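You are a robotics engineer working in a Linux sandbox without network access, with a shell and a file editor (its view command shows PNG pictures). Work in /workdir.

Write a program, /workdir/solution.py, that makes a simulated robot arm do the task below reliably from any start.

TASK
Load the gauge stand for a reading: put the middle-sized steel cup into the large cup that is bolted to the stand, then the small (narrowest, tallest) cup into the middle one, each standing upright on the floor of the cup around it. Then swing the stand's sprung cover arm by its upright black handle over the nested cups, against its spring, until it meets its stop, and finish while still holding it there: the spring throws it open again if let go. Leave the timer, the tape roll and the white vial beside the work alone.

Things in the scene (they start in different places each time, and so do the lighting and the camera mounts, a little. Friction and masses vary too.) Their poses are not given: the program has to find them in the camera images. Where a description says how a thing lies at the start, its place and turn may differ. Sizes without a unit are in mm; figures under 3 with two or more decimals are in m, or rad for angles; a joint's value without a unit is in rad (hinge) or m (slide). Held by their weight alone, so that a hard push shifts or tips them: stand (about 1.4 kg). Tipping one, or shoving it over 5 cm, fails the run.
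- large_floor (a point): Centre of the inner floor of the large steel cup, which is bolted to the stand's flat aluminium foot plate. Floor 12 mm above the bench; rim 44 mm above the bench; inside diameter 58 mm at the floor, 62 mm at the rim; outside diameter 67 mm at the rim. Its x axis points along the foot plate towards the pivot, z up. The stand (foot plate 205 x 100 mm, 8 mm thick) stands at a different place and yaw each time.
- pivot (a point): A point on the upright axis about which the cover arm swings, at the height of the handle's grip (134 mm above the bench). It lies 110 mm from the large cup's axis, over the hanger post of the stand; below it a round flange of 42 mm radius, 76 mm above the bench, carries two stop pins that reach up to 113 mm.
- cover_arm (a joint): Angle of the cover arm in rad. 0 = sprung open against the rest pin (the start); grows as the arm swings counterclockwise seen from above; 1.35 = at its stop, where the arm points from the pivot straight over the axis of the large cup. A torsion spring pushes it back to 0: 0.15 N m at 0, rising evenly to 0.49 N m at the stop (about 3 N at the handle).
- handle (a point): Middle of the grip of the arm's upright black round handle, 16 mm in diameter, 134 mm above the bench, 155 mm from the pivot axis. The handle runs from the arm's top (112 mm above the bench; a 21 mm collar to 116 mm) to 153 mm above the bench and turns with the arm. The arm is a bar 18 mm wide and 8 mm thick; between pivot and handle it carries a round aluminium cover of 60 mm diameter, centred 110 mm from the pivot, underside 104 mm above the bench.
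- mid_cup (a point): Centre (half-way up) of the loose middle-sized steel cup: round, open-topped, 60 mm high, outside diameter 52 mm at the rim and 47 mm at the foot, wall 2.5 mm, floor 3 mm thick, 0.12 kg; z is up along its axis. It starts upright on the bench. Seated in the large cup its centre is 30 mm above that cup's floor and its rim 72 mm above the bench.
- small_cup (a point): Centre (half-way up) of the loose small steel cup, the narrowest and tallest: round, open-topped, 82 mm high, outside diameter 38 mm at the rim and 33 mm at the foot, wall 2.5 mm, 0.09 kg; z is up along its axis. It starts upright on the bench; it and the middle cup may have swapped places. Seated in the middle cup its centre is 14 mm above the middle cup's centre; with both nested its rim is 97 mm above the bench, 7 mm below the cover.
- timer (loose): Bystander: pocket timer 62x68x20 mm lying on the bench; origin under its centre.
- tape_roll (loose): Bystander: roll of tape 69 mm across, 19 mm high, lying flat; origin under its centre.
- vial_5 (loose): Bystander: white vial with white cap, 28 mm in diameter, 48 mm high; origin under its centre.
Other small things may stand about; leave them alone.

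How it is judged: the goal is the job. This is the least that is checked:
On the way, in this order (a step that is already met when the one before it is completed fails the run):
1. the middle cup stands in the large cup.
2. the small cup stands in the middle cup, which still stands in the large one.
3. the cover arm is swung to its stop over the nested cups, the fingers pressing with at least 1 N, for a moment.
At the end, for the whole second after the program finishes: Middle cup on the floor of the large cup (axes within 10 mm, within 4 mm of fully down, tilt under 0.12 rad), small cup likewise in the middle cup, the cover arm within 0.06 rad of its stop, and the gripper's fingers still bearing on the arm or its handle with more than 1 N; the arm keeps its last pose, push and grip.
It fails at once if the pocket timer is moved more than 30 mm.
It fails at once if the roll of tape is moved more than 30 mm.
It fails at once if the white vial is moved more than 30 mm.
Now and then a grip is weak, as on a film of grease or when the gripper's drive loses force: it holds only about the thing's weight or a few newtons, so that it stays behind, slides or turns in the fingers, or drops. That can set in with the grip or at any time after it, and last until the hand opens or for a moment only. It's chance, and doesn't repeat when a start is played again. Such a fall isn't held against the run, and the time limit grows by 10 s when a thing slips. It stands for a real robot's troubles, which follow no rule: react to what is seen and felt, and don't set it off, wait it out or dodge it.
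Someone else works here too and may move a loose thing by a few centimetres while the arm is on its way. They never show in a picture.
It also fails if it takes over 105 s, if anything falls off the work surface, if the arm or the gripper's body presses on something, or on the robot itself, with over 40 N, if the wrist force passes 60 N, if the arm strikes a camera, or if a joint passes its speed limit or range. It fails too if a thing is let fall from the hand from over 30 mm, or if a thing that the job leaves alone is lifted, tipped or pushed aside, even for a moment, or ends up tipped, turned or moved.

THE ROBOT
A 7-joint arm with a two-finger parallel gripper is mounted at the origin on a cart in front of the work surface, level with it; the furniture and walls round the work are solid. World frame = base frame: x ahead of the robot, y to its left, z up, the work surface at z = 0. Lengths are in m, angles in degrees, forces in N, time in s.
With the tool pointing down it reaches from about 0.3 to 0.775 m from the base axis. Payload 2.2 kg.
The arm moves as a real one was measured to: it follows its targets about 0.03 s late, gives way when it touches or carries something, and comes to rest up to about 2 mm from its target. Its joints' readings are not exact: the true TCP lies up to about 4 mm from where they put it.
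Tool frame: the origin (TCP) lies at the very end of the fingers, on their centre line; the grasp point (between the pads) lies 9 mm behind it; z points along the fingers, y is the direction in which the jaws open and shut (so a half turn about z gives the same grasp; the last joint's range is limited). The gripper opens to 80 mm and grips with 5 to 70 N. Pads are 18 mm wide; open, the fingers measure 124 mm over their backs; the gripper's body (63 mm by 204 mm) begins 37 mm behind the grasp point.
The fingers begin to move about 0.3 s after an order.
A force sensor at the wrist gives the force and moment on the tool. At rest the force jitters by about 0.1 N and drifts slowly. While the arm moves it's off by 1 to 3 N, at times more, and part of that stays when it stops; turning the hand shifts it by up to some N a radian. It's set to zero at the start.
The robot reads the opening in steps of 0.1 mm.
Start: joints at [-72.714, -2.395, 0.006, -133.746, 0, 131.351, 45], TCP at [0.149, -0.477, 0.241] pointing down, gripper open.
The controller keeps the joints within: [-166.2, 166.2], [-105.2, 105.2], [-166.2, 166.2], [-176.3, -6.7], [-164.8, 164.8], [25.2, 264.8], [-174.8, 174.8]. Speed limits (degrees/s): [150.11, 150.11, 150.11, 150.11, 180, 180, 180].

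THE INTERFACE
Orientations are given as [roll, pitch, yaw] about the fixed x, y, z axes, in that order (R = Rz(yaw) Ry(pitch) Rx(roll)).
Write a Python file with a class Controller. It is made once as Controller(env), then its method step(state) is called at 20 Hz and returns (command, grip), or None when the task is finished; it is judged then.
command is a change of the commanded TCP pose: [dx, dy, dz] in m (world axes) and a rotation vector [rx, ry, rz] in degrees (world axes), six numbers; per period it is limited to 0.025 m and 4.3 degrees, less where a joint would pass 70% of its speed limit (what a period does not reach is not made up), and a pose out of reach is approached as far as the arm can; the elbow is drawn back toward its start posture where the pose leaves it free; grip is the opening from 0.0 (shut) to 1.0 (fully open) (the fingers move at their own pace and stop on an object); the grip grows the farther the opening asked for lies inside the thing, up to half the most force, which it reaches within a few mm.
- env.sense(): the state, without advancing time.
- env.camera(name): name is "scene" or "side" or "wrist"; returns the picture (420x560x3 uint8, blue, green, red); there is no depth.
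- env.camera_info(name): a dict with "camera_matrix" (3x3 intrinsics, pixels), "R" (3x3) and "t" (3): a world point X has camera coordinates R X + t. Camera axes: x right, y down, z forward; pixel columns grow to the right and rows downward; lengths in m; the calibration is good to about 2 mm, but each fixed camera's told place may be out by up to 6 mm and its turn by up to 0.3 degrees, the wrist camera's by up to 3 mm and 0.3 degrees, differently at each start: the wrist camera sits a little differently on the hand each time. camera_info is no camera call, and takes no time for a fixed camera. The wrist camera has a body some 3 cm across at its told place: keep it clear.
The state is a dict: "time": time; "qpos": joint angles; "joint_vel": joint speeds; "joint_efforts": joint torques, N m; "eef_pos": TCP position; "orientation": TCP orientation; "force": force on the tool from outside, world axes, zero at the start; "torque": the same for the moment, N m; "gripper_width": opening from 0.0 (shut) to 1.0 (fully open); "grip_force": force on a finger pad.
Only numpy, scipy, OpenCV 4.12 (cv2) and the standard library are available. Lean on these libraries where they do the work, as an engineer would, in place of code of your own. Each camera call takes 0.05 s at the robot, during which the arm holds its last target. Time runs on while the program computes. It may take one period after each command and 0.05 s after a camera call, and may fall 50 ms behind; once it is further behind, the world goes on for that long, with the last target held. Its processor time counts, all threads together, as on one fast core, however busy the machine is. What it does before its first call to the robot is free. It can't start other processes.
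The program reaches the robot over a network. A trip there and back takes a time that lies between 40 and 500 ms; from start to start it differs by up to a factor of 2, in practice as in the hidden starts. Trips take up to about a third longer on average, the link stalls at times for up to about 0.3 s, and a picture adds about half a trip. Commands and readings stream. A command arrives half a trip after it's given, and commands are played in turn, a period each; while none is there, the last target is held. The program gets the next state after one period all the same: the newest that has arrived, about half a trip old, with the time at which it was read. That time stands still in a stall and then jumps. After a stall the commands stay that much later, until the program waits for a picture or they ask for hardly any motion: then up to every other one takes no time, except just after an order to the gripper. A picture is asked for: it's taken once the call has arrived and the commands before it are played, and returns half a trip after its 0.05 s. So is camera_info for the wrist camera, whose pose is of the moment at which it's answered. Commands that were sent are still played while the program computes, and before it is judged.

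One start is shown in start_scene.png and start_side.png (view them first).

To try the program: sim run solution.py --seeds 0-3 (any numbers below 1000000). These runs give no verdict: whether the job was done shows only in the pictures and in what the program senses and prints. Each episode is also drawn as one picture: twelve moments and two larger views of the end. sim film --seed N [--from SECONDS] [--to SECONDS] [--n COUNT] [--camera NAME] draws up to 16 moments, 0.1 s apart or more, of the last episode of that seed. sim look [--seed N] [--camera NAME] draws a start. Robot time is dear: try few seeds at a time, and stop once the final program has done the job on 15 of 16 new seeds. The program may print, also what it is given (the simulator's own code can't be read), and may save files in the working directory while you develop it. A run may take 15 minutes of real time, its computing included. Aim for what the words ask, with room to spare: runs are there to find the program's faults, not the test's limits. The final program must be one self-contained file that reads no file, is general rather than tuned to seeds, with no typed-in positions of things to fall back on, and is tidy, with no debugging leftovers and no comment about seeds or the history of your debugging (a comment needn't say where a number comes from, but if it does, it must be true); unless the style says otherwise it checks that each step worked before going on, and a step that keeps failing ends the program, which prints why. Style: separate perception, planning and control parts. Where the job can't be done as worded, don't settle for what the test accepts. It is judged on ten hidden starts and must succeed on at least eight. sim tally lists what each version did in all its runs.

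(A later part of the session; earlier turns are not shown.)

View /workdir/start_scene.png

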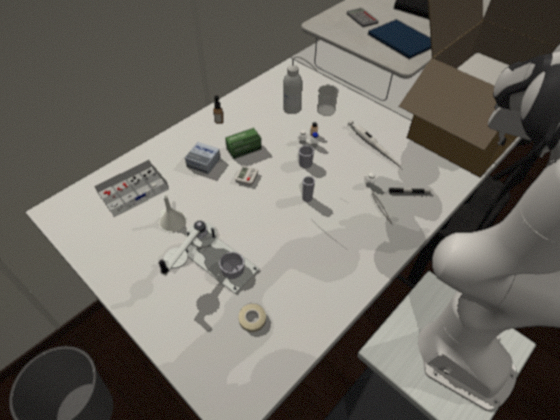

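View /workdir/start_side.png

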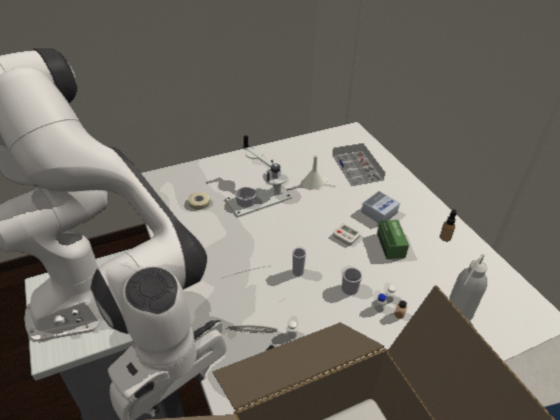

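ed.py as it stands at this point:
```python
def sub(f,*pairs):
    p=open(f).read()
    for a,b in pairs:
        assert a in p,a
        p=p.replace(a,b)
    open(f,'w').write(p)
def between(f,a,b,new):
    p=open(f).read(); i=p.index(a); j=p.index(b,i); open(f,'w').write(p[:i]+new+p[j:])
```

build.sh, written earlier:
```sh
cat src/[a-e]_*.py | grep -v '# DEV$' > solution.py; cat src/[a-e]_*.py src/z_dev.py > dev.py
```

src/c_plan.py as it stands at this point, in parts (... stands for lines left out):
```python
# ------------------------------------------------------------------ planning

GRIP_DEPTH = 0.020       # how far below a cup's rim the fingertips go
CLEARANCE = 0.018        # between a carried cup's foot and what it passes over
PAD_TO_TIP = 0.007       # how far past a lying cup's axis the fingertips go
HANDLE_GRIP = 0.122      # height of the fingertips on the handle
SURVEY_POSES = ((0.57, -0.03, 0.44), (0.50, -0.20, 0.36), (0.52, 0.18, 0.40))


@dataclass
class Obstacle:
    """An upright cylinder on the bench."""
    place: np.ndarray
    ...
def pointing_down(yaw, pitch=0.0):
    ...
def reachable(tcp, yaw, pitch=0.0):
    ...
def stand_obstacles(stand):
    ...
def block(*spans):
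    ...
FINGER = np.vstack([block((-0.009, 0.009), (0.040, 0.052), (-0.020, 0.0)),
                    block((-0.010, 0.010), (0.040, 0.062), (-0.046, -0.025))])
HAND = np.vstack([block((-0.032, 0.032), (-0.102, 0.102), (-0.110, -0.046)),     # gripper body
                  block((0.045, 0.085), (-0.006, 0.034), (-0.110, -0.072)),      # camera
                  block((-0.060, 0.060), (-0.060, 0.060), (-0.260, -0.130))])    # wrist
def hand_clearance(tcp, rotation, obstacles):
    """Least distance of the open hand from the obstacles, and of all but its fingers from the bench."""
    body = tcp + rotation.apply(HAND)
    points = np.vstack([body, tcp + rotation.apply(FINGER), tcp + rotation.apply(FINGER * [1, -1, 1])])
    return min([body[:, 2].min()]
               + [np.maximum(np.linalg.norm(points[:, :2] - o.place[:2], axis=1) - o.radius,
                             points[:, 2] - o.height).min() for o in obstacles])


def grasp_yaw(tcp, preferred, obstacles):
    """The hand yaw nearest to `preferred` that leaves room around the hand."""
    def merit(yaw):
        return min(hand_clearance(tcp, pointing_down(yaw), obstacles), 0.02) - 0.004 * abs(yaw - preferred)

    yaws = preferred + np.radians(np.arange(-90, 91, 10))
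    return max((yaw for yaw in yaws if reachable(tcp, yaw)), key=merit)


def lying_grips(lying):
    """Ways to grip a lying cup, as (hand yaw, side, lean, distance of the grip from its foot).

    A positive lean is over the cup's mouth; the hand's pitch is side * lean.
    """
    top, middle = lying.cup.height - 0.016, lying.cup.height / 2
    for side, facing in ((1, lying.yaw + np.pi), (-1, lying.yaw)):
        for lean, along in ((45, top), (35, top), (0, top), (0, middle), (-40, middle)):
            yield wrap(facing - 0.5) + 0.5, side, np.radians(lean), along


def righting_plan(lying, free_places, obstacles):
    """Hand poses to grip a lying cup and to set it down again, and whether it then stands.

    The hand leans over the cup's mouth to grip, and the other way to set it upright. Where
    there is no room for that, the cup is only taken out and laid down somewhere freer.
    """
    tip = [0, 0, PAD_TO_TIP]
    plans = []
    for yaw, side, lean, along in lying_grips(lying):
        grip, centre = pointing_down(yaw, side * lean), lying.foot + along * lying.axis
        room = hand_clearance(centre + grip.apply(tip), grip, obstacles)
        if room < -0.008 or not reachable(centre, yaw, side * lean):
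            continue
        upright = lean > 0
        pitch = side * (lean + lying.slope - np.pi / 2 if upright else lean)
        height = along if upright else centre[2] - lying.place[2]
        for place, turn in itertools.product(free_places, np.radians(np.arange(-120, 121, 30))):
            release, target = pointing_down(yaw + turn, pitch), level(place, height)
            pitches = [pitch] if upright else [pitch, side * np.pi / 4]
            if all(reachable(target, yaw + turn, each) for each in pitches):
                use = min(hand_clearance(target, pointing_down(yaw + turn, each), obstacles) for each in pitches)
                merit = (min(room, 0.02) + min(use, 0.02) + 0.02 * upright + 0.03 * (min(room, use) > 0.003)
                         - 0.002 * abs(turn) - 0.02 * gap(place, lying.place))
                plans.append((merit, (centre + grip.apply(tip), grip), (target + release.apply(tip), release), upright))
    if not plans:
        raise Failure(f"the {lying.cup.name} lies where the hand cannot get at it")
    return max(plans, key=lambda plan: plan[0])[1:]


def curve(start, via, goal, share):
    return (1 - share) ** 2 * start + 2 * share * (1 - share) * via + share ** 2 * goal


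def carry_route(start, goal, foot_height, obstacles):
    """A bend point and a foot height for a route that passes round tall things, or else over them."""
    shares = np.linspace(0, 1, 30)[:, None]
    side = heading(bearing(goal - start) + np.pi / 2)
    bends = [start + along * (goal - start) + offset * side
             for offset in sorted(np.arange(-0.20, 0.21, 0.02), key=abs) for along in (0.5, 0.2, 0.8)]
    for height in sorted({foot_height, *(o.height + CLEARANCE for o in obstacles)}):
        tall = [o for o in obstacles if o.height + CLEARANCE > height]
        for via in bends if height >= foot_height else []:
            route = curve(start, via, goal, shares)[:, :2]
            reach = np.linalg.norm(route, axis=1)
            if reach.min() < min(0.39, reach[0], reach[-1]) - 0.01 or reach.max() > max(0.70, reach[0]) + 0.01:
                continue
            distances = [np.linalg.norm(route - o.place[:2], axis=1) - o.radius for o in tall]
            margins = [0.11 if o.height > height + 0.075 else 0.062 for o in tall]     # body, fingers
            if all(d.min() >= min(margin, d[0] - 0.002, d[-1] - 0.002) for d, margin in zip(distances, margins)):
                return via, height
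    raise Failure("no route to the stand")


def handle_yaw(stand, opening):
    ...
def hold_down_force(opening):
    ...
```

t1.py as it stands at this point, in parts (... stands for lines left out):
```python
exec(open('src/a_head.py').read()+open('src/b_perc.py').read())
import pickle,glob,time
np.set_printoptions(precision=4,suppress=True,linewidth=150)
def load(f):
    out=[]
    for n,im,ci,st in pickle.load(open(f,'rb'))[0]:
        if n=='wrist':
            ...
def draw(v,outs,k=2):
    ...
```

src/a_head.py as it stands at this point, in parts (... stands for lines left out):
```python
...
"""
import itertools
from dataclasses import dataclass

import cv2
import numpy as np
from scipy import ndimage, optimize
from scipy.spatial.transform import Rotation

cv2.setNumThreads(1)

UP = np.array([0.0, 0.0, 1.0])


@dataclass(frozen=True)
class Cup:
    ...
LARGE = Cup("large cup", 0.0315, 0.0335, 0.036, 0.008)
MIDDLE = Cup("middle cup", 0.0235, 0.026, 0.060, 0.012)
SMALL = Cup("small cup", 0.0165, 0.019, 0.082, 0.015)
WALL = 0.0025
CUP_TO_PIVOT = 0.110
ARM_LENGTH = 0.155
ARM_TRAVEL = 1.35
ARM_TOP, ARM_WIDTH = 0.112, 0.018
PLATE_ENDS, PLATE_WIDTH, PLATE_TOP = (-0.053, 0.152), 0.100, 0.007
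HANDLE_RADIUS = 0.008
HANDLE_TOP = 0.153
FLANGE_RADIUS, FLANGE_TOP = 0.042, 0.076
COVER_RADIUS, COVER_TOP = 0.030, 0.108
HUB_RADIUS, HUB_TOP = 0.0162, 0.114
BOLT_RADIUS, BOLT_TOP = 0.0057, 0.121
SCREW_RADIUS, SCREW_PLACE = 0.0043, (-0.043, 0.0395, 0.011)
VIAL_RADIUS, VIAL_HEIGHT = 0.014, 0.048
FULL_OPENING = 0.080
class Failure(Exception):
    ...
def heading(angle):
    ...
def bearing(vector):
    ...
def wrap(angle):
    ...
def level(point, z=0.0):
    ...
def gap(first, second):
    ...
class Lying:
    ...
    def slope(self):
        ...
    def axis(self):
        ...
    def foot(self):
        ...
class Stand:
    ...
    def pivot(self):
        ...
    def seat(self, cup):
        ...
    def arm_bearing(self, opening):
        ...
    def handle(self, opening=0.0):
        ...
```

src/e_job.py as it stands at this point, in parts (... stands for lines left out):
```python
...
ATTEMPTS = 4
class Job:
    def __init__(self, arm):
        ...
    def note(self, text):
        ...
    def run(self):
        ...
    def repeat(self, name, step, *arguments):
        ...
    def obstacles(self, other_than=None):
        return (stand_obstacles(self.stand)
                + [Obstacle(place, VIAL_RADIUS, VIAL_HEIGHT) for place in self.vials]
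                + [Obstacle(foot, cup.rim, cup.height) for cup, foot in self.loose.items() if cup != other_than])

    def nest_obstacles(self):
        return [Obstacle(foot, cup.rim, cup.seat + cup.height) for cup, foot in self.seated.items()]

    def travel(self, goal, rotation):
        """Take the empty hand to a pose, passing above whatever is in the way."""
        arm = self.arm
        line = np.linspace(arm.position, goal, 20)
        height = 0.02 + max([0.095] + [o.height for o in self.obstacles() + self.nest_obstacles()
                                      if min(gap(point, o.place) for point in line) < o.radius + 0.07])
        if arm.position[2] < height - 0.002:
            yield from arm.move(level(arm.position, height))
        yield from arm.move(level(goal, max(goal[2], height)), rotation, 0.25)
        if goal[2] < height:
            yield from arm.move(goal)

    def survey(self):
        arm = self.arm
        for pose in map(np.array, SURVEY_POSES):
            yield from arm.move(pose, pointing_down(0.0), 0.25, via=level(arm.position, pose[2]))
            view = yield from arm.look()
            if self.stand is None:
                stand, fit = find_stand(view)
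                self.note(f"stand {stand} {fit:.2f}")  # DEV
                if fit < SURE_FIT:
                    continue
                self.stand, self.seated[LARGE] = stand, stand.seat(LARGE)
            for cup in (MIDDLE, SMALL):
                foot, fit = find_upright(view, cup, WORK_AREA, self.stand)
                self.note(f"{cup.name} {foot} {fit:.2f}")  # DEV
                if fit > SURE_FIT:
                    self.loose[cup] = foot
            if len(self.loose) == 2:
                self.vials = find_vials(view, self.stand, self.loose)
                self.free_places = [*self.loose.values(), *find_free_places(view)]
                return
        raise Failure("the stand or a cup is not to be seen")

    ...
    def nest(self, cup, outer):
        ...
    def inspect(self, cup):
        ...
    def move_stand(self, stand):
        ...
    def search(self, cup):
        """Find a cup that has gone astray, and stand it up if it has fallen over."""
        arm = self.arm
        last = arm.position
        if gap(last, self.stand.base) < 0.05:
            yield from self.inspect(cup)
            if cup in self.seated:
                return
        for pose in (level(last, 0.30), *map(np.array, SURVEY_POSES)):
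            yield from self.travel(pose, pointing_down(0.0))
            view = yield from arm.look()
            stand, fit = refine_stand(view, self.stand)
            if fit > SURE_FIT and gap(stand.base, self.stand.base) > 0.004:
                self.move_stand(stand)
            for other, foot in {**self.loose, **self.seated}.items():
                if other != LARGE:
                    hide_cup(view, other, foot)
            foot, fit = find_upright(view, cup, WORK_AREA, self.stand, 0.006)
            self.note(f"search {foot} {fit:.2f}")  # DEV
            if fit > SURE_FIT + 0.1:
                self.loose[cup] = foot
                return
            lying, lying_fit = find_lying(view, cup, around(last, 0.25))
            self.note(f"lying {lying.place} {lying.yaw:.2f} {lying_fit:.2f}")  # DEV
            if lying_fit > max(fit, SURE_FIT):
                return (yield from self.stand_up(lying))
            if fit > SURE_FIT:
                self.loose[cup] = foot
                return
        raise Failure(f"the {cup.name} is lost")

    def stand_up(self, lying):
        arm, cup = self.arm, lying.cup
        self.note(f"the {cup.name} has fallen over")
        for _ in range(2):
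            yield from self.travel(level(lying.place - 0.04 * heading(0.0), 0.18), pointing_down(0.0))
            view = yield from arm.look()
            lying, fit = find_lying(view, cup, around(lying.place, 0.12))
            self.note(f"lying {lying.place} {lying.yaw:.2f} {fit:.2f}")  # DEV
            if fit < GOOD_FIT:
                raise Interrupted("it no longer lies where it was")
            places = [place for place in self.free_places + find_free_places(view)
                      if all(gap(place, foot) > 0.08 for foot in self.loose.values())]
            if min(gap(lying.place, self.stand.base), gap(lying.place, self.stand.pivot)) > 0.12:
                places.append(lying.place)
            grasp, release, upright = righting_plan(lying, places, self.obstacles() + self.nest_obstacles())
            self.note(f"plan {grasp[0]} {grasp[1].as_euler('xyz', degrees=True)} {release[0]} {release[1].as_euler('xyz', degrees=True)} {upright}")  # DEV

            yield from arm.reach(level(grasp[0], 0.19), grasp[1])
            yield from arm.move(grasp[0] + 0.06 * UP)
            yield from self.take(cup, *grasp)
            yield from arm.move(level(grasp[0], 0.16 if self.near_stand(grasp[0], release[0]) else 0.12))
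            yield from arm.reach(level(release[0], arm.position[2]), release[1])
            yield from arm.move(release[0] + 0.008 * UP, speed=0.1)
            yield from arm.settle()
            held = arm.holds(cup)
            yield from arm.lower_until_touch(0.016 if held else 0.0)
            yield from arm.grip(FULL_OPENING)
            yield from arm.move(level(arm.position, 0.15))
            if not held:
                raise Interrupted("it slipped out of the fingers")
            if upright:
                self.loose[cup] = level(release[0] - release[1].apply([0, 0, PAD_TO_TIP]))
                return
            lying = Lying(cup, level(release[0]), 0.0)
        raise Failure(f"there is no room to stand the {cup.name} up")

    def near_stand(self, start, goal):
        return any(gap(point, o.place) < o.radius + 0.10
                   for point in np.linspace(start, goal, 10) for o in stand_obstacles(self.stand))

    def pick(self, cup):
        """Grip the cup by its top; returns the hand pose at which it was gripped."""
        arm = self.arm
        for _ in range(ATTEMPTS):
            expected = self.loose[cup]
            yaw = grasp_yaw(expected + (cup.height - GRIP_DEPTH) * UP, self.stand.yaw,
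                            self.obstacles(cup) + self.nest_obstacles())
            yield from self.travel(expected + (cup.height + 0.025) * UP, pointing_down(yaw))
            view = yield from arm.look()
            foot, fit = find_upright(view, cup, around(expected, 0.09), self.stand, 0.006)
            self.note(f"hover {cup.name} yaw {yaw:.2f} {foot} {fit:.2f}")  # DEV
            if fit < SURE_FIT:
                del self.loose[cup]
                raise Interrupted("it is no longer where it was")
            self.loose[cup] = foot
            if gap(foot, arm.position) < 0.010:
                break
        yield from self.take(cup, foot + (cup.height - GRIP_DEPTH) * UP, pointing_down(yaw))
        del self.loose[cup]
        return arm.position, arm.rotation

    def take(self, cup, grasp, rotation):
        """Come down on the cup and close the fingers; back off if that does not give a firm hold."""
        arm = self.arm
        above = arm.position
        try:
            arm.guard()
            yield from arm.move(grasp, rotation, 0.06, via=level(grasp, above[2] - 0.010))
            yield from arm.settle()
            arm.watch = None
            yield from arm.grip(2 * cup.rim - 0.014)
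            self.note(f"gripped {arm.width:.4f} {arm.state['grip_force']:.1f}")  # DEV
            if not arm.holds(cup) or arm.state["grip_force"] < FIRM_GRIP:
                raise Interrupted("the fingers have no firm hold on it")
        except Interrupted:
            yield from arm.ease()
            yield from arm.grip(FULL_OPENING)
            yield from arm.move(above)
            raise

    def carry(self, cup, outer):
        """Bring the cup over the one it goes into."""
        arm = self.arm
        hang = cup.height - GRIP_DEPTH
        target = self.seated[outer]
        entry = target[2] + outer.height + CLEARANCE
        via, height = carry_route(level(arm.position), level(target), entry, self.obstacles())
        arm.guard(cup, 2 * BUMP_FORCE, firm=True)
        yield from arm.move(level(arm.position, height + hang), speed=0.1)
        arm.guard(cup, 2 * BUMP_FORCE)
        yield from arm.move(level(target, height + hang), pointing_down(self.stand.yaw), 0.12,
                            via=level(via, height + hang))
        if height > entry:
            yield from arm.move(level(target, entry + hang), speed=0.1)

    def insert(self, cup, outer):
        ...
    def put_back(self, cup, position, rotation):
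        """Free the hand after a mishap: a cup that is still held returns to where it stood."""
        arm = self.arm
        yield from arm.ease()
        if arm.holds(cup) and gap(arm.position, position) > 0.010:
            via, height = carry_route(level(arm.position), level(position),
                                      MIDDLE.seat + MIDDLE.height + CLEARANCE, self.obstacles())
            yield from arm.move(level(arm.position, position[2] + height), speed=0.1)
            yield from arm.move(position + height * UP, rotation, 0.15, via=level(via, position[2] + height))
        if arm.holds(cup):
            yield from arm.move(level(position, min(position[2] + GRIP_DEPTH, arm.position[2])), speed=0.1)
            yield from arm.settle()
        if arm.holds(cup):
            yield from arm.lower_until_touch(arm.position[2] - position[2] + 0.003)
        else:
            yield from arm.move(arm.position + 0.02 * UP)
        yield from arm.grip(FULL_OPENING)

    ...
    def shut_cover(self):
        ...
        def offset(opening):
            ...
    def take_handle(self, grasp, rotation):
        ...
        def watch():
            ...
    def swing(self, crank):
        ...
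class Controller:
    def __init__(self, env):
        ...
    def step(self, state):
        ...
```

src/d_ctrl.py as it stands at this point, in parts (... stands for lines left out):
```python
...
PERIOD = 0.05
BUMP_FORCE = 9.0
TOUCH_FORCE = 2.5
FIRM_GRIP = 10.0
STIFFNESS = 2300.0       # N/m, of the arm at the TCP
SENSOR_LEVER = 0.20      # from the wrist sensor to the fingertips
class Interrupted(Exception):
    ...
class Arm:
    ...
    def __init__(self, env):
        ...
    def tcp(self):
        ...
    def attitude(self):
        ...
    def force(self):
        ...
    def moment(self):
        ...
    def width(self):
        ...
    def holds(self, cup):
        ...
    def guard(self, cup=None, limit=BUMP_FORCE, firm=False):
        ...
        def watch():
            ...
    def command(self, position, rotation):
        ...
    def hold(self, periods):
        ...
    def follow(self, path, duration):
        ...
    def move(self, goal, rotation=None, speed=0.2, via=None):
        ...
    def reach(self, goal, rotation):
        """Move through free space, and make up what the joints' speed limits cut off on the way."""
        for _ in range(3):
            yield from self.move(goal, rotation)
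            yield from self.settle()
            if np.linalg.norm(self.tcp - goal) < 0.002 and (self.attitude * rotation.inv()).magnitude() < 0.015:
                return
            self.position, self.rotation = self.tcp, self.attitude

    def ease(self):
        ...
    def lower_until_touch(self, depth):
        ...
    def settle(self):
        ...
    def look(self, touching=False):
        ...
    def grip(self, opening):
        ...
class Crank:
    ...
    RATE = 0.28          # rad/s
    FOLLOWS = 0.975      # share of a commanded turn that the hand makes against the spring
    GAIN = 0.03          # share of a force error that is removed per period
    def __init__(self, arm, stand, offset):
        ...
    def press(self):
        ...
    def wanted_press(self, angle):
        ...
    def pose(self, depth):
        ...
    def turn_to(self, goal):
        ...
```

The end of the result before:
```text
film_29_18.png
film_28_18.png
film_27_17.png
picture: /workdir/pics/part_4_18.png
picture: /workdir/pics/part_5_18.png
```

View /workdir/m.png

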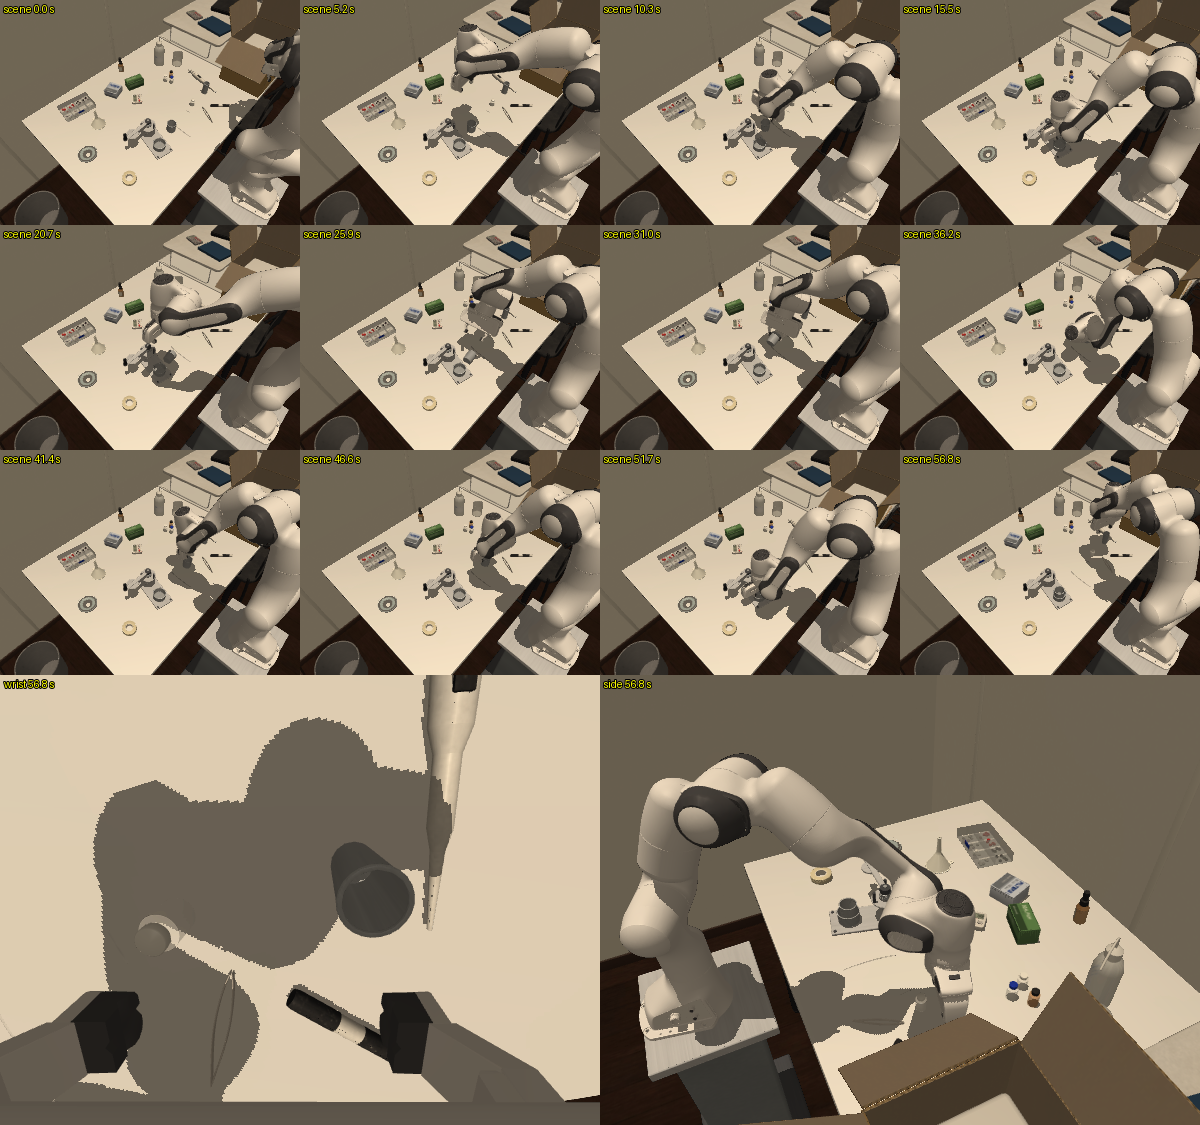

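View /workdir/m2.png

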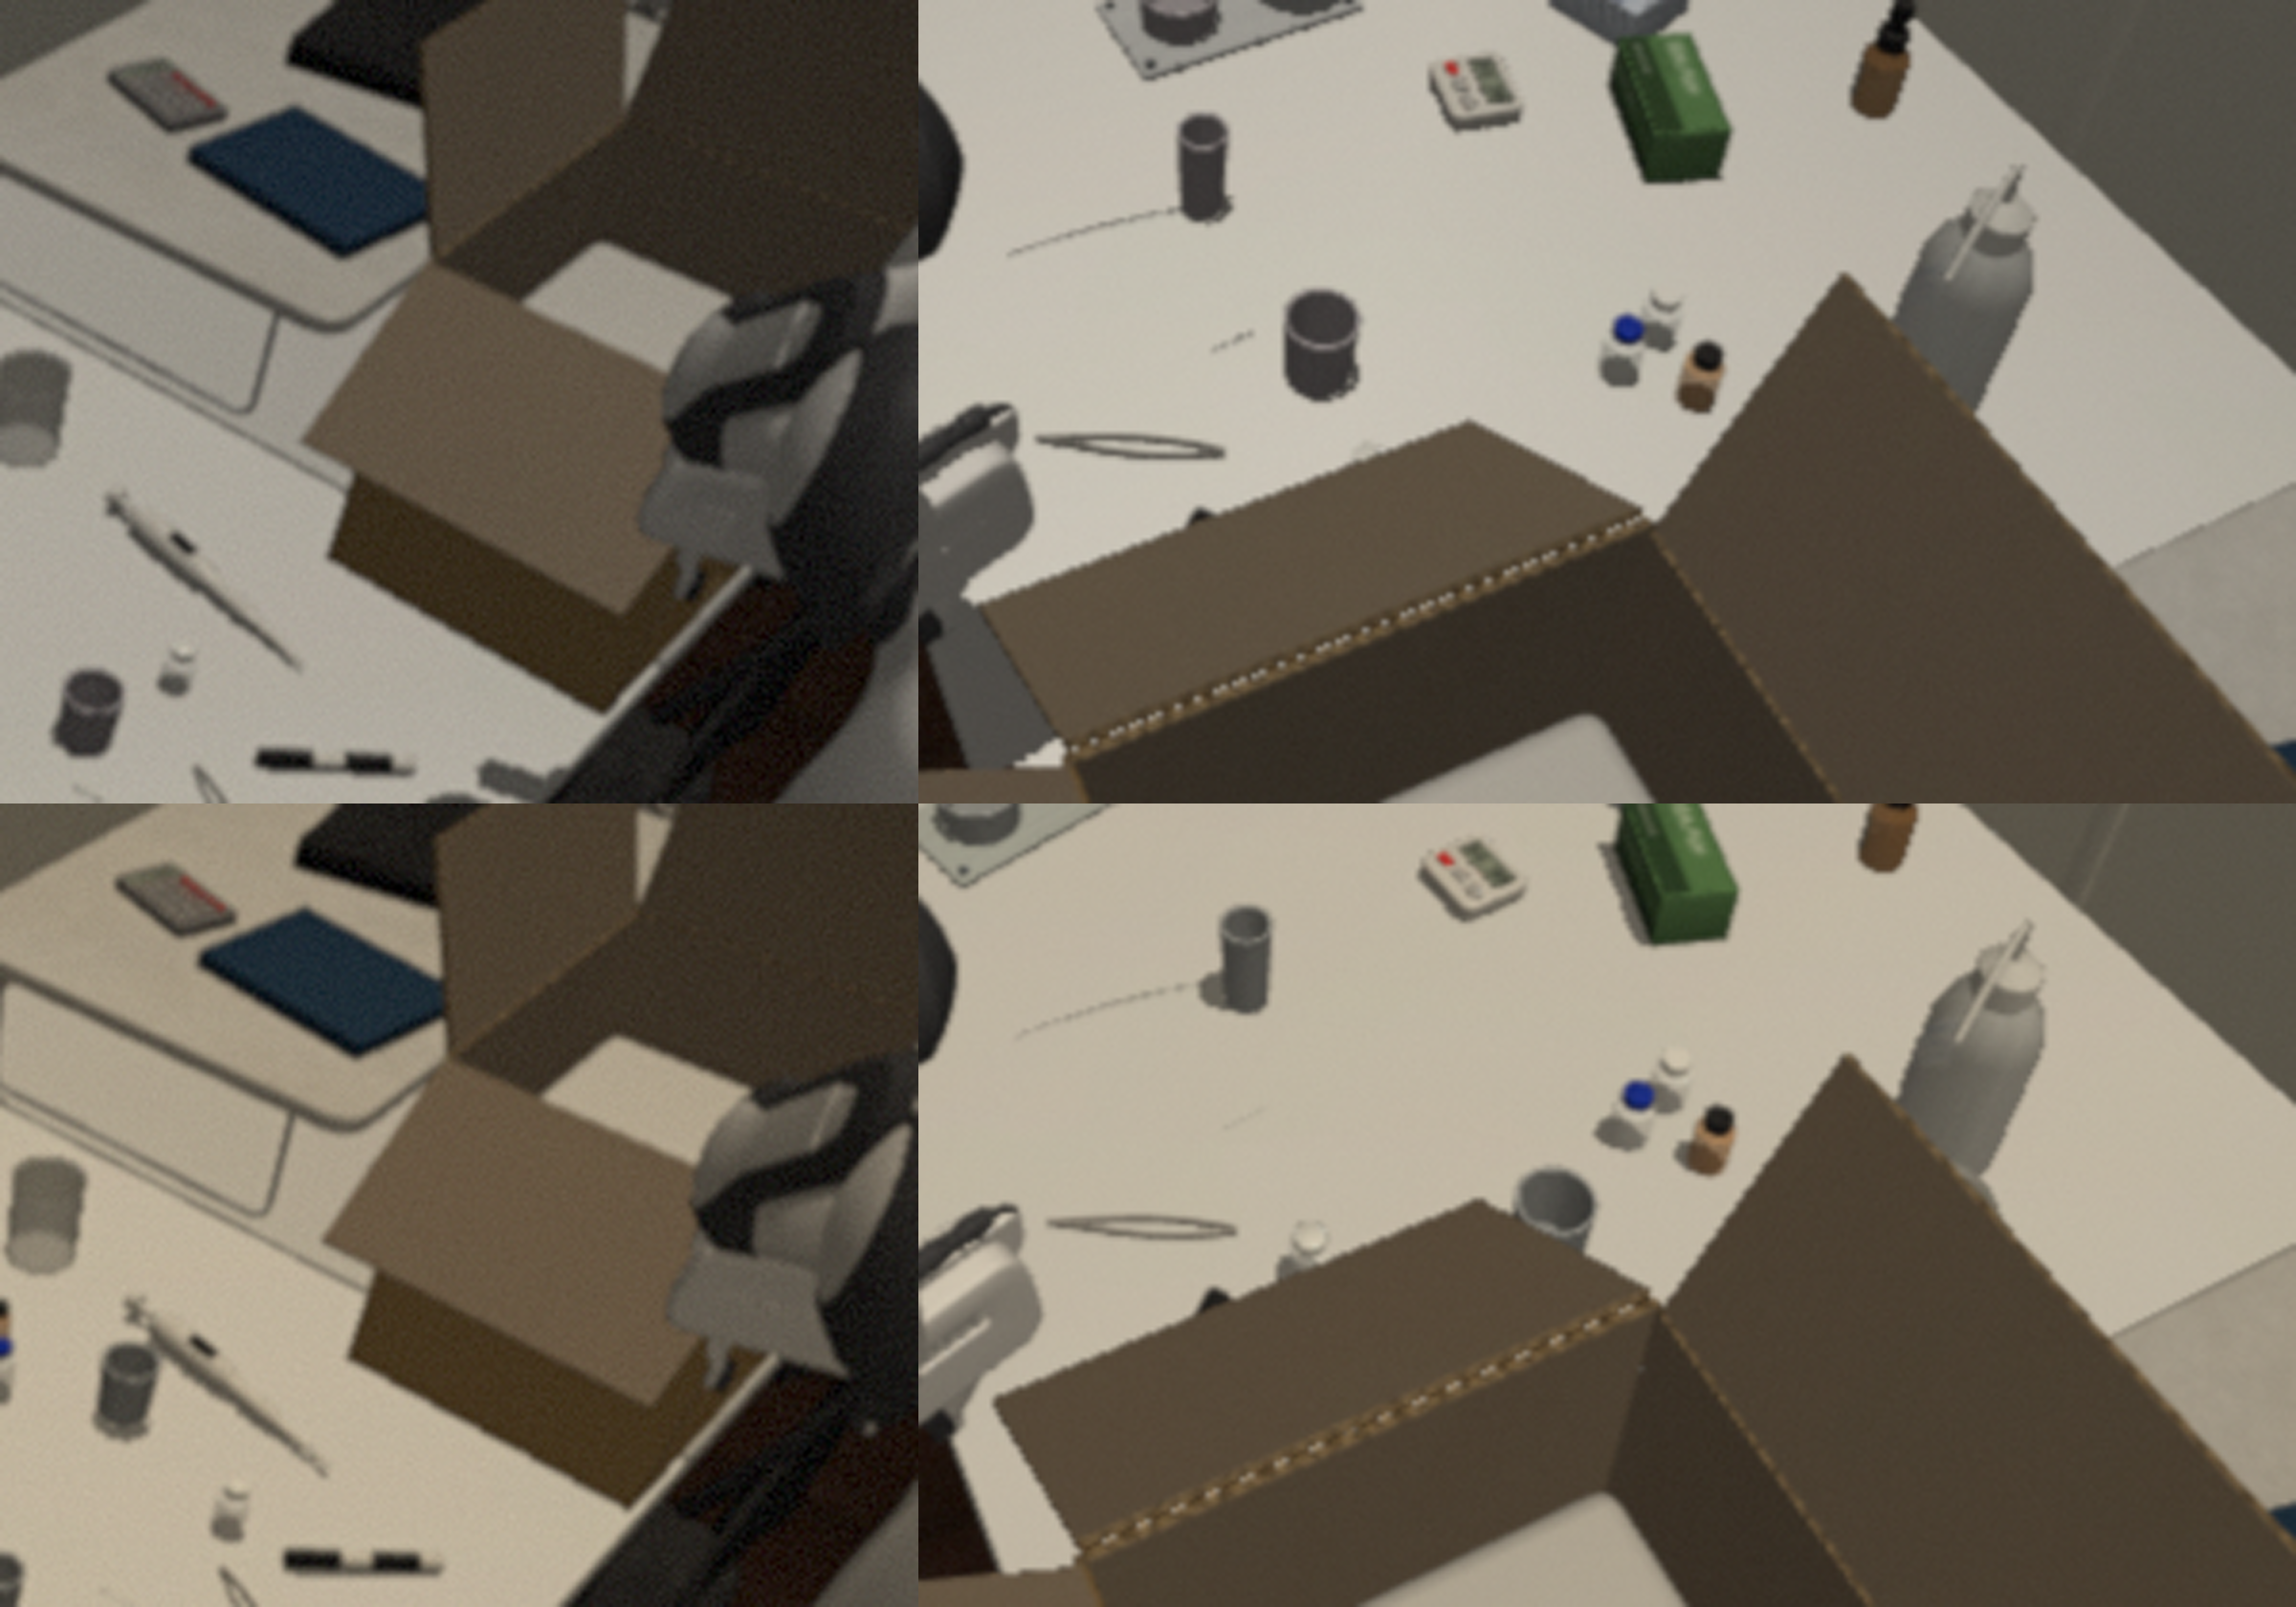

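```bash
cd /workdir; cat > t10.py <<'E'
import cv2,numpy as np,pickle,glob
np.set_printoptions(precision=3,suppress=True)
fs=sorted(glob.glob('data/p1*'))
def P(r): ci=r[2]; return ci['camera_matrix']@np.c_[ci['R'],ci['t']]
def tri(rec,a,b,dy=0):
    k=.9567*4; a=np.array([a[0]/k+320,(a[1]-dy)/k])-.4; b=np.array([(b[0]-918.4)/k+200,(b[1]-dy)/k+210])-.4
    X=cv2.triangulatePoints(P(rec[0]),P(rec[1]),a,b)[:,0]; return X[:3]/X[3]
r0,r1=[pickle.load(open(f,'rb'))[0] for f in fs[:2]]
A=[tri(r0,(302,440),(1470,421)),tri(r0,(623,614),(978,605)),tri(r0,(435,263),(1645,512)),tri(r0,(422,42),(1845,272))]
print(np.array(A)); print(np.array([tri(r1,(322,1241),(1480,1199),803.6),tri(r1,(650,1406),(993,1403),803.6),tri(r1,(447,1058),(1650,1292),803.6)]))
ims=[]
for f in fs:
    rec=pickle.load(open(f,'rb'))[0]; im=rec[0][1].copy()
    for X in A:
        p=P(rec[0])@np.r_[X,1]; cv2.circle(im,tuple((p[:2]/p[2]).round().astype(int).tolist()),2,(0,0,255),-1)
    ims.append(cv2.resize(im[:220,300:],None,fx=2,fy=2))
cv2.imwrite('m.png',np.vstack([np.hstack(ims[:3]),np.hstack(ims[3:])]))
E
python3 t10.py; python3 -c "
exec(open('lib.py').read())
for f in sorted(glob.glob('data/r_*')):
    V,L=load(f); X=np.array([s['eef_pos'] for s,p,o in L if s['time']>4]); i=X[:,1].argmin(); print(X[i].round(3),end=' ')
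V,L=load(sorted(glob.glob('data/r_*'))[-1]); print()
for s,p,o in L[:70:5]: print(s['eef_pos'],s['orientation'][2].round())
"
```

View /workdir/m.png

```text
[[ 0.498 -0.447  0.214]
 [ 0.222 -0.447  0.214]
 [ 0.497 -0.581  0.317]
 [ 0.561 -0.588  0.464]]
[[ 0.501 -0.445  0.205]
 [ 0.223 -0.446  0.205]
 [ 0.5   -0.579  0.308]]
[ 0.609 -0.378  0.071] [ 0.53  -0.159  0.084] [ 0.571 -0.03   0.439] [ 0.571 -0.03   0.439] [ 0.559 -0.186  0.079] [ 0.66  -0.144  0.065] [ 0.52  -0.239  0.099] [ 0.537 -0.204  0.077] [ 0.561 -0.373  0.065] [ 0.404 -0.166  0.064] [ 0.559 -0.358  0.086] [ 0.68  -0.196  0.14 ] [ 0.545 -0.265  0.141] [ 0.567 -0.222  0.085] [ 0.458 -0.201  0.141] [ 0.559 -0.358  0.086] [ 0.661 -0.148  0.074] [ 0.563 -0.225  0.087] [ 0.65  -0.194  0.066] [ 0.573 -0.367  0.084] [ 0.568 -0.031  0.433] 
[ 0.1484 -0.4768  0.2409] -73.0
[ 0.1484 -0.4768  0.2409] -73.0
[ 0.1488 -0.4776  0.2482] -71.0
[ 0.1512 -0.4752  0.2695] -67.0
[ 0.1591 -0.4669  0.2978] -61.0
[ 0.179  -0.446   0.3331] -53.0
[ 0.2156 -0.4076  0.3672] -43.0
[ 0.2638 -0.3562  0.3939] -34.0
[ 0.3236 -0.2919  0.4141] -25.0
[ 0.3844 -0.2245  0.4272] -18.0
[ 0.4432 -0.164   0.4328] -12.0
[ 0.4883 -0.1118  0.4372] -7.0
[ 0.5418 -0.0612  0.4383] -2.0
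[ 0.5706 -0.0303  0.439 ] 0.0
```

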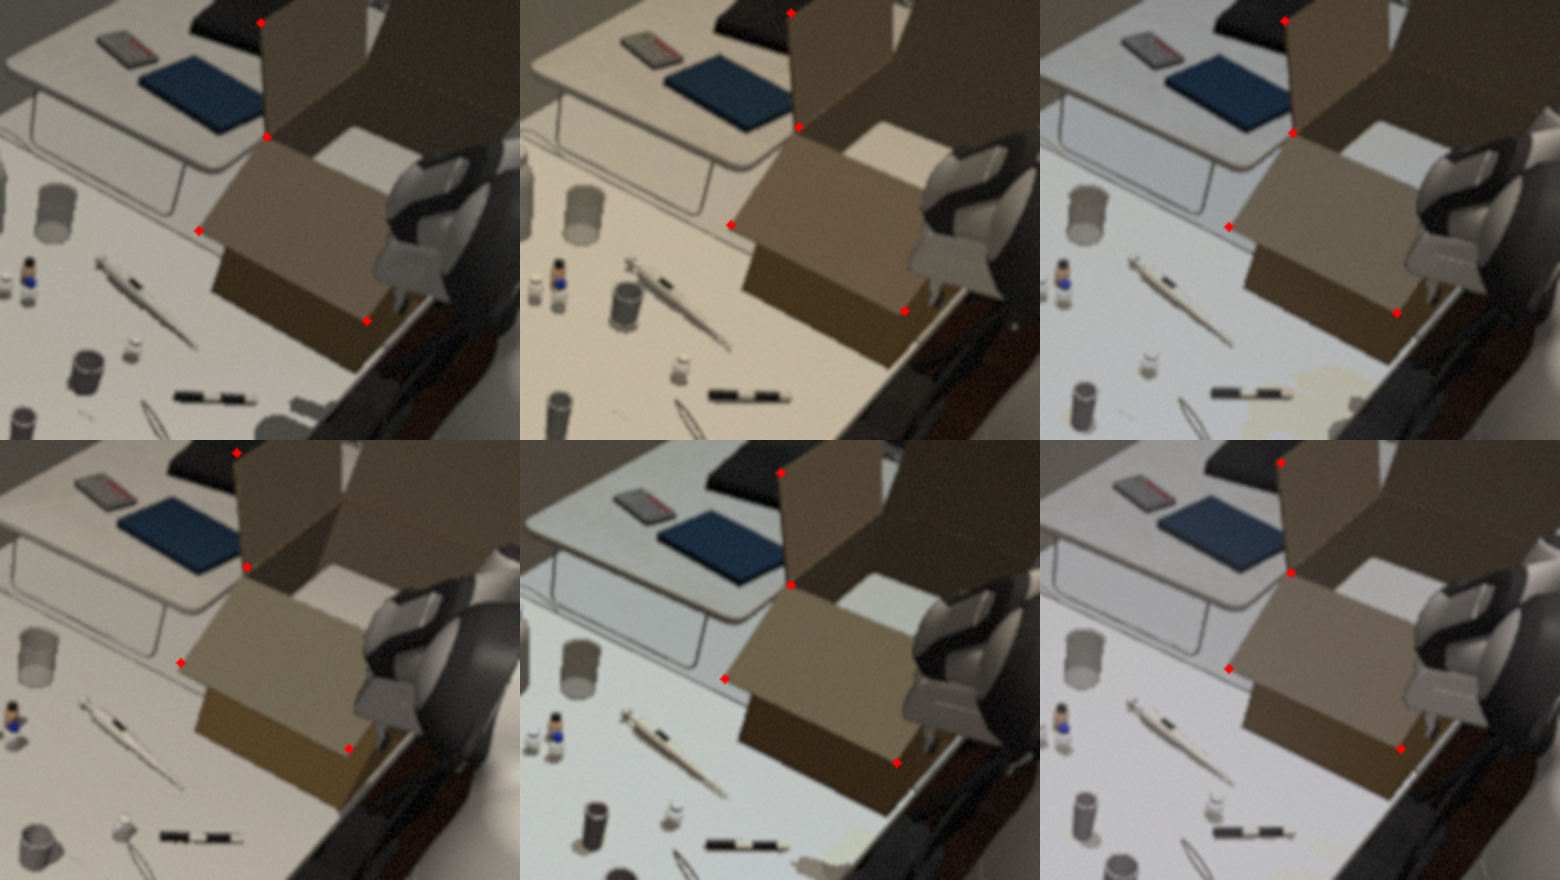

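```bash
cd /workdir; python3 - <<'E'
from ed import *
sub('src/c_plan.py',
("SURVEY_POSES =","SIDE_LIMIT = -0.44       # least y for any part of the hand: furniture overhangs the bench beyond it\nSURVEY_POSES ="),
("""      # camera
""","""      # camera
                  block((0.060, 0.090), (-0.030, 0.030), (-0.190, -0.130)),      # grip on the wrist
"""),
('''    """Least distance of the open hand from the obstacles, and of all but its fingers from the bench."""''',
 '''    """Least distance of the open hand from the obstacles, the side limit and (fingers apart) the bench."""'''),
("min([body[:, 2].min()]","min([body[:, 2].min(), points[:, 1].min() - SIDE_LIMIT]"),
('''def carry_route(start, goal, foot_height, obstacles):
''','''def within_side_limit(start, via, goal, rotations):
    """Whether a move, turning between the two rotations, keeps inside the limit as well as its ends do."""
    shares = np.linspace(0, 1, 13)
    turning = Slerp([0, 1], Rotation.concatenate(rotations))(shares).as_matrix()
    least = curve(start, via, goal, shares[:, None])[:, 1] + (turning[:, 1] @ HAND.T).min(axis=1)
    return least.min() >= min(SIDE_LIMIT + 0.004, least[0] - 0.002, least[-1] - 0.002)


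def travel_bend(start, goal, rotations):
    """A bend point that keeps a move of the hand inside the side limit."""
    for shift in np.arange(0.0, 0.3, 0.03):
        via = (start + goal) / 2 + [0.0, shift, 0.0]
        if within_side_limit(start, via, goal, rotations):
            break
    return via


def lookout(place, z):
    """A point over or near `place` at which the hand may turn any way."""
    return np.array([place[0], max(place[1], SIDE_LIMIT + 0.12), z])


def carry_route(start, goal, rotations, foot_height, obstacles):
'''),
('''            if all(d.min() >= min(margin, d[0] - 0.002, d[-1] - 0.002) for d, margin in zip(distances, margins)):
''','''            if (all(d.min() >= min(margin, d[0] - 0.002, d[-1] - 0.002) for d, margin in zip(distances, margins))
                    and within_side_limit(start, via, goal, rotations)):
'''),
('''                plans.append((merit, (centre + grip.apply(tip), grip), (target + release.apply(tip), release), upright))
''','''                plans.append((merit, (centre + grip.apply(tip), grip),
                              (target + release.apply(tip), release), upright))
'''),
('raise Failure("no route to the stand")','raise Failure("there is no route for the cup")'))
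between('src/c_plan.py','def grasp_yaw','def lying_grips','''def grasp_attitude(tcp, preferred, obstacles):
    """Yaw and pitch that leave room round the hand: upright and near the `preferred` yaw if possible."""
    best = []
    for pitch in np.radians([0, -20, -35]):
        options = [(hand_clearance(tcp, pointing_down(yaw, pitch), obstacles), yaw, pitch)
                   for yaw in preferred + np.radians(np.arange(-110, 111, 10)) if reachable(tcp, yaw, pitch)]
        if options:
            best.append(max(options, key=lambda option: min(option[0], 0.02) - 0.004 * abs(option[1] - preferred)))
            if best[-1][0] > 0.004:
                break
    room, yaw, pitch = max(best)
    if room < -0.008:
        raise Failure("there is no room for the hand round a cup")
    return yaw, pitch


def roomier_place(tcp, rotation, free_places, obstacles):
    """A near place to set a cup down with this rotation, where an upright hand has room to take it."""
    def merit(place):
        target = level(place, tcp[2])
        room = min(hand_clearance(target, each, obstacles) for each in (rotation, pointing_down(0.0)))
        return min(room, 0.02) - 0.05 * gap(place, tcp)

    return level(max(free_places, key=merit), tcp[2])


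''')
sub('src/a_head.py',("import Rotation\n","import Rotation, Slerp\n"))

between('src/e_job.py','    def travel(','    def survey','''    def tallest(self, start, goal):
        """Height of the tallest known thing on or close to a straight way."""
        line = np.linspace(start, goal, 20)
        return max((o.height for o in self.obstacles() + self.nest_obstacles()
                    if min(gap(point, o.place) for point in line) < o.radius + 0.07), default=0.0)

    def open_places(self, *more):
        return [place for place in [*self.free_places, *more]
                if all(gap(place, foot) > 0.08 for foot in self.loose.values())]

    def travel(self, goal, rotation):
        """Take the empty hand to a pose, passing above whatever is in the way."""
        arm = self.arm
        height = max(self.tallest(arm.position, goal), 0.095) + 0.02
        if arm.position[2] < height - 0.002:
            yield from arm.move(level(arm.position, height))
        over = level(goal, max(goal[2], height))
        yield from arm.move(over, rotation, 0.25, via=travel_bend(arm.position, over, [arm.rotation, rotation]))
        if goal[2] < height:
            yield from arm.move(goal)

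''')
between('src/e_job.py','    def stand_up(','    def take(','''    def stand_up(self, lying):
        arm, cup = self.arm, lying.cup
        self.note(f"the {cup.name} has fallen over")
        for _ in range(2):
            yield from self.travel(lookout(lying.place - [0.04, 0.0, 0.0], 0.18), pointing_down(0.0))
            view = yield from arm.look()
            lying, fit = find_lying(view, cup, around(lying.place, 0.12))
            self.note(f"lying {lying.place} {lying.yaw:.2f} {fit:.2f}")  # DEV
            if fit < GOOD_FIT:
                raise Interrupted("it no longer lies where it was")
            places = self.open_places(*find_free_places(view))
            if min(gap(lying.place, self.stand.base), gap(lying.place, self.stand.pivot)) > 0.12:
                places.append(lying.place)
            grasp, release, upright = righting_plan(lying, places, self.obstacles() + self.nest_obstacles())
            self.note(f"plan {grasp[0]} {grasp[1].as_euler('xyz', degrees=True)} {release[0]} {release[1].as_euler('xyz', degrees=True)} {upright}")  # DEV
            yield from arm.reach(level(grasp[0], 0.19), grasp[1])
            yield from arm.move(grasp[0] + 0.06 * UP)
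            yield from self.take(cup, *grasp)
            yield from self.set_down(cup, *release)
            if upright:
                self.loose[cup] = level(release[0] - release[1].apply([0, 0, PAD_TO_TIP]))
                return
            lying = Lying(cup, level(release[0]), 0.0)
        raise Failure(f"there is no room to stand the {cup.name} up")

    def set_down(self, cup, position, rotation):
        """Take the held cup to another place on the bench and let go of it there."""
        arm = self.arm
        height = max(self.tallest(arm.position, position), VIAL_HEIGHT) + cup.height
        yield from arm.move(level(arm.position, height))
        yield from arm.reach(level(position, height), rotation)
        yield from arm.move(position + 0.008 * UP, speed=0.1)
        yield from arm.settle()
        held = arm.holds(cup)
        if held:
            yield from arm.lower_until_touch(0.016)
        yield from arm.grip(FULL_OPENING)
        yield from arm.move(level(arm.position, 0.15))
        if not held:
            raise Interrupted("it slipped out of the fingers")

    def pick(self, cup):
        """Grip the cup with the hand upright, first drawing it out if it stands in a tight spot."""
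        arm = self.arm
        for _ in range(2):
            grasp, yaw, pitch = yield from self.approach(cup)
            yield from self.take(cup, grasp, pointing_down(yaw, pitch))
            foot = self.loose.pop(cup)
            if pitch == 0:
                return arm.position, arm.rotation
            self.note(f"drawing the {cup.name} out of a tight spot")
            places = [place for place in self.open_places() if gap(place, foot) > 0.05]
            place = roomier_place(grasp, arm.rotation, places or [foot], self.obstacles() + self.nest_obstacles())
            yield from self.set_down(cup, place, arm.rotation)
            self.loose[cup] = level(place)
        raise Failure(f"there is no room to grip the {cup.name} from above")

    def approach(self, cup):
        """Hover over the cup, following it if it has been moved; returns the grasp's place, yaw and pitch."""
        arm = self.arm
        for _ in range(ATTEMPTS):
            expected = self.loose[cup]
            yaw, pitch = grasp_attitude(expected + (cup.height - GRIP_DEPTH) * UP, self.stand.yaw,
                                        self.obstacles(cup) + self.nest_obstacles())
            yield from self.travel(expected + (cup.height + 0.025) * UP, pointing_down(yaw, pitch))
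            view = yield from arm.look()
            foot, fit = find_upright(view, cup, around(expected, 0.09), self.stand, 0.006)
            self.note(f"hover {cup.name} yaw {yaw:.2f} {pitch:.2f} {foot} {fit:.2f}")  # DEV
            if fit < SURE_FIT:
                del self.loose[cup]
                raise Interrupted("it is no longer where it was")
            self.loose[cup] = foot
            if gap(foot, expected) < 0.010 and gap(foot, arm.position) < 0.010:
                return foot + (cup.height - GRIP_DEPTH) * UP, yaw, pitch
        raise Interrupted("it does not keep still")

''')
sub('src/e_job.py',("level(last, 0.30)","lookout(last, 0.30)"),
('''        via, height = carry_route(level(arm.position), level(target), entry, self.obstacles())
''','''        rotation = pointing_down(self.stand.yaw)
        via, height = carry_route(level(arm.position), level(target), [arm.rotation, rotation],
                                  entry, self.obstacles())
'''),
('''pointing_down(self.stand.yaw), 0.12,
                            via=level(via, height + hang))''','''rotation, 0.12, via=level(via, height + hang))'''),
("carry_route(level(arm.position), level(position),\n","carry_route(level(arm.position), level(position), [arm.rotation, rotation],\n"))
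sub('src/d_ctrl.py',("            yield from self.move(goal, rotation)\n","            via = travel_bend(self.position, goal, [self.rotation, rotation])\n            yield from self.move(goal, rotation, via=via)\n"))
E
sh build.sh; cat > t11.py <<'E'
exec(open('lib.py').read())
s=Stand(np.array([.45,.12,0]),-.2)
for cup in (MIDDLE,SMALL):
  for x in (.42,.5,.6,.68):
    row=[]
    for y in (-.3,-.33,-.35,-.37,-.39,-.41):
        t=np.array([x,y,cup.height-.02])
        try:
            yaw,p=grasp_attitude(t,s.yaw,stand_obstacles(s)); R=pointing_down(yaw,p)
            via,h=carry_route(level(t),s.base,[R,pointing_down(s.yaw)],.062,stand_obstacles(s))
            row.append(f"{np.degrees(yaw):4.0f}/{np.degrees(p):3.0f} c{hand_clearance(t,R,[])*1e3:3.0f} b{gap(via,(t+s.base)/2):.2f}")
        except Failure as e: row.append(str(e)[:18])
    print(cup.name[:3],x,row)
E
python3 t11.py; F="grep -v -e stands.in -e drawn -e Stand( -e target -e held.\[ -e lowered"; sim run dev.py --seeds 18 | $F;  sim run dev.py --seeds 7 | $F
```

```text
mid 0.42 [' -11/  0 c 34 b0.00', ' -51/  0 c 21 b0.00', '  89/  0 c 28 b0.00', '  89/  0 c  8 b0.00', '  89/-20 c 33 b0.00', '  89/-20 c 13 b0.00']
mid 0.5 [' -11/  0 c 34 b0.00', ' -51/  0 c 21 b0.00', '  89/  0 c 28 b0.00', '  89/  0 c  8 b0.00', '  89/-20 c 33 b0.00', '  89/-20 c 13 b0.00']
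mid 0.6 [' -11/  0 c 34 b0.14', ' -51/  0 c 21 b0.15', '  89/  0 c 28 b0.15', '  89/  0 c  8 b0.16', '  89/-20 c 33 b0.16', '  89/-20 c 13 b0.17']
mid 0.68 [' -11/  0 c 34 b0.16', ' -51/  0 c 21 b0.16', '  89/  0 c 28 b0.17', '  89/  0 c  8 b0.17', '  99/-35 c 35 b0.18', '  99/-35 c 15 b0.18']
sma 0.42 [' -11/  0 c 34 b0.00', ' -51/  0 c 21 b0.00', '  89/  0 c 28 b0.00', '  89/  0 c  8 b0.00', '  89/-20 c 33 b0.00', '  89/-20 c 13 b0.00']
sma 0.5 [' -11/  0 c 34 b0.00', ' -51/  0 c 21 b0.00', '  89/  0 c 28 b0.00', '  89/  0 c  8 b0.00', '  89/-20 c 33 b0.00', '  89/-20 c 13 b0.00']
sma 0.6 [' -11/  0 c 34 b0.14', ' -51/  0 c 21 b0.15', '  89/  0 c 28 b0.15', '  89/  0 c  8 b0.16', '  89/-20 c 33 b0.16', '  89/-20 c 13 b0.17']
sma 0.68 [' -11/  0 c 34 b0.16', ' -51/  0 c 21 b0.16', '  89/  0 c 28 b0.17', '  89/  0 c  8 b0.17', '  99/-35 c 35 b0.18', '  99/-35 c 15 b0.18']
seed 18: ran (65.88 s, 1.77 s of it while the program computed)
  peaks (forces smoothed over 0.04 s; joint_speed as a share of its limit): {'wrist_N': 19.13, 'joint_speed': 0.47}; upsets: ['cup_mid was moved 35 mm at 5.2 s']
  printed:
      3.7 s  middle cup [ 0.4626 -0.0206  0.    ] 0.66
      3.7 s  small cup [ 0.4925 -0.393   0.    ] 0.81
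      6.5 s  hover middle cup yaw 0.27 0.00 [ 0.4906 -0.008   0.0024] 0.91
     10.6 s  hover middle cup yaw -1.65 0.00 [ 0.4923 -0.0043  0.0026] 0.84
     12.7 s  gripped 0.0496 34.6
     21.8 s  seated [ 0.0014 -0.0004 -0.0012] 0.78
     25.2 s  hover small cup yaw 1.49 -0.35 [ 0.4935 -0.3957  0.0032] 0.77
     27.4 s  gripped 0.0373 35.0
     27.4 s  drawing the small cup out of a tight spot
     37.8 s  hover small cup yaw -0.26 0.00 [ 0.5585 -0.2034  0.004 ] 0.91
     39.9 s  gripped 0.0373 35.0
     51.2 s  seated [ 0.0028 -0.0004 -0.0024] 0.80
     53.6 s  handle [0.     0.0016 0.    ] 0.63
     59.4 s  swung 0.700 0.674 0.76 moved [-0.0007  0.0013 -0.0001] -0.005 press 9.8 m [ 0.56 -0.06 -0.11] sink 0.0010 in 0.0005 w 0.0155 10.3
     62.5 s  swung 1.226 1.182 0.85 moved [-0.0011 -0.0005 -0.0009] 0.002 press 18.1 m [ 0.73 -0.57 -0.1 ] sink 0.0013 in -0.0009 w 0.0155 10.3
     64.3 s  swung 1.411 1.357 0.77 moved [-0.0008 -0.0015 -0.0003] 0.003 press 17.9 m [ 1.3  -0.44 -0.07] sink 0.0013 in -0.0021 w 0.0155 10.3
     64.3 s  the cover is held at its stop: 1.357 rad seen, grip 10 N
    /workdir/data/r_229452574.pkl
    q [ -73.  -23.  -15. -156.  -27.  101.  -56.] [ 23.  34.  26. -99.   8. 164. 158.]
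1 run
seed 7: ran (73.16 s, 2.17 s of it while the program computed)
  peaks (forces smoothed over 0.04 s; joint_speed as a share of its limit): {'wrist_N': 18.23, 'joint_speed': 0.51}
  printed:
      3.6 s  middle cup [ 0.5614 -0.37    0.    ] 0.80
      3.6 s  small cup [ 0.5401 -0.0596  0.    ] 0.74
      7.0 s  hover middle cup yaw 1.59 0.00 [ 0.5588 -0.3729  0.002 ] 0.82
      9.2 s  gripped 0.0508 35.0
     12.9 s  middle cup: the grip is weak
     16.1 s  search [ 0.5589 -0.3754 -0.0002] 0.74
     19.0 s  hover middle cup yaw 1.41 -0.35 [ 0.5574 -0.3747  0.0014] 0.74
     21.1 s  gripped 0.0505 34.7
     21.1 s  drawing the middle cup out of a tight spot
     31.0 s  hover middle cup yaw -0.16 0.00 [ 0.6021 -0.2305  0.002 ] 0.85
     33.1 s  gripped 0.0502 35.0
     44.5 s  seated [-0.0004 -0.0006 -0.0032] 0.73
     46.5 s  hover small cup yaw -0.17 0.00 [ 0.5381 -0.0611  0.0008] 0.92
     48.8 s  gripped 0.0365 34.9
     58.4 s  seated [-0.0004 -0.0016 -0.0028] 0.80
     61.0 s  handle [ 0.0006 -0.0016  0.    ] 0.61
     66.8 s  swung 0.700 0.684 0.65 moved [ 0.      0.0002 -0.0011] -0.009 press 9.3 m [ 0.37 -0.02  0.  ] sink 0.0013 in 0.0002 w 0.0155 10.3
     69.8 s  swung 1.216 1.179 0.77 moved [-0.0013 -0.0007 -0.0029] 0.012 press 16.7 m [ 0.61 -0.51 -0.  ] sink 0.0023 in -0.0013 w 0.0155 10.3
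     71.6 s  swung 1.404 1.357 0.75 moved [-0.0007 -0.0013 -0.0011] 0.004 press 17.1 m [ 1.29 -0.36  0.01] sink 0.0025 in -0.0024 w 0.0155 10.4
     71.6 s  the cover is held at its stop: 1.357 rad seen, grip 10 N
    /workdir/data/r_229656976.pkl
    q [ -73.  -23.  -14. -134.  -26.  101.  -79.] [ 22.  44.  26. -88.   9. 153. 149.]
1 run
```

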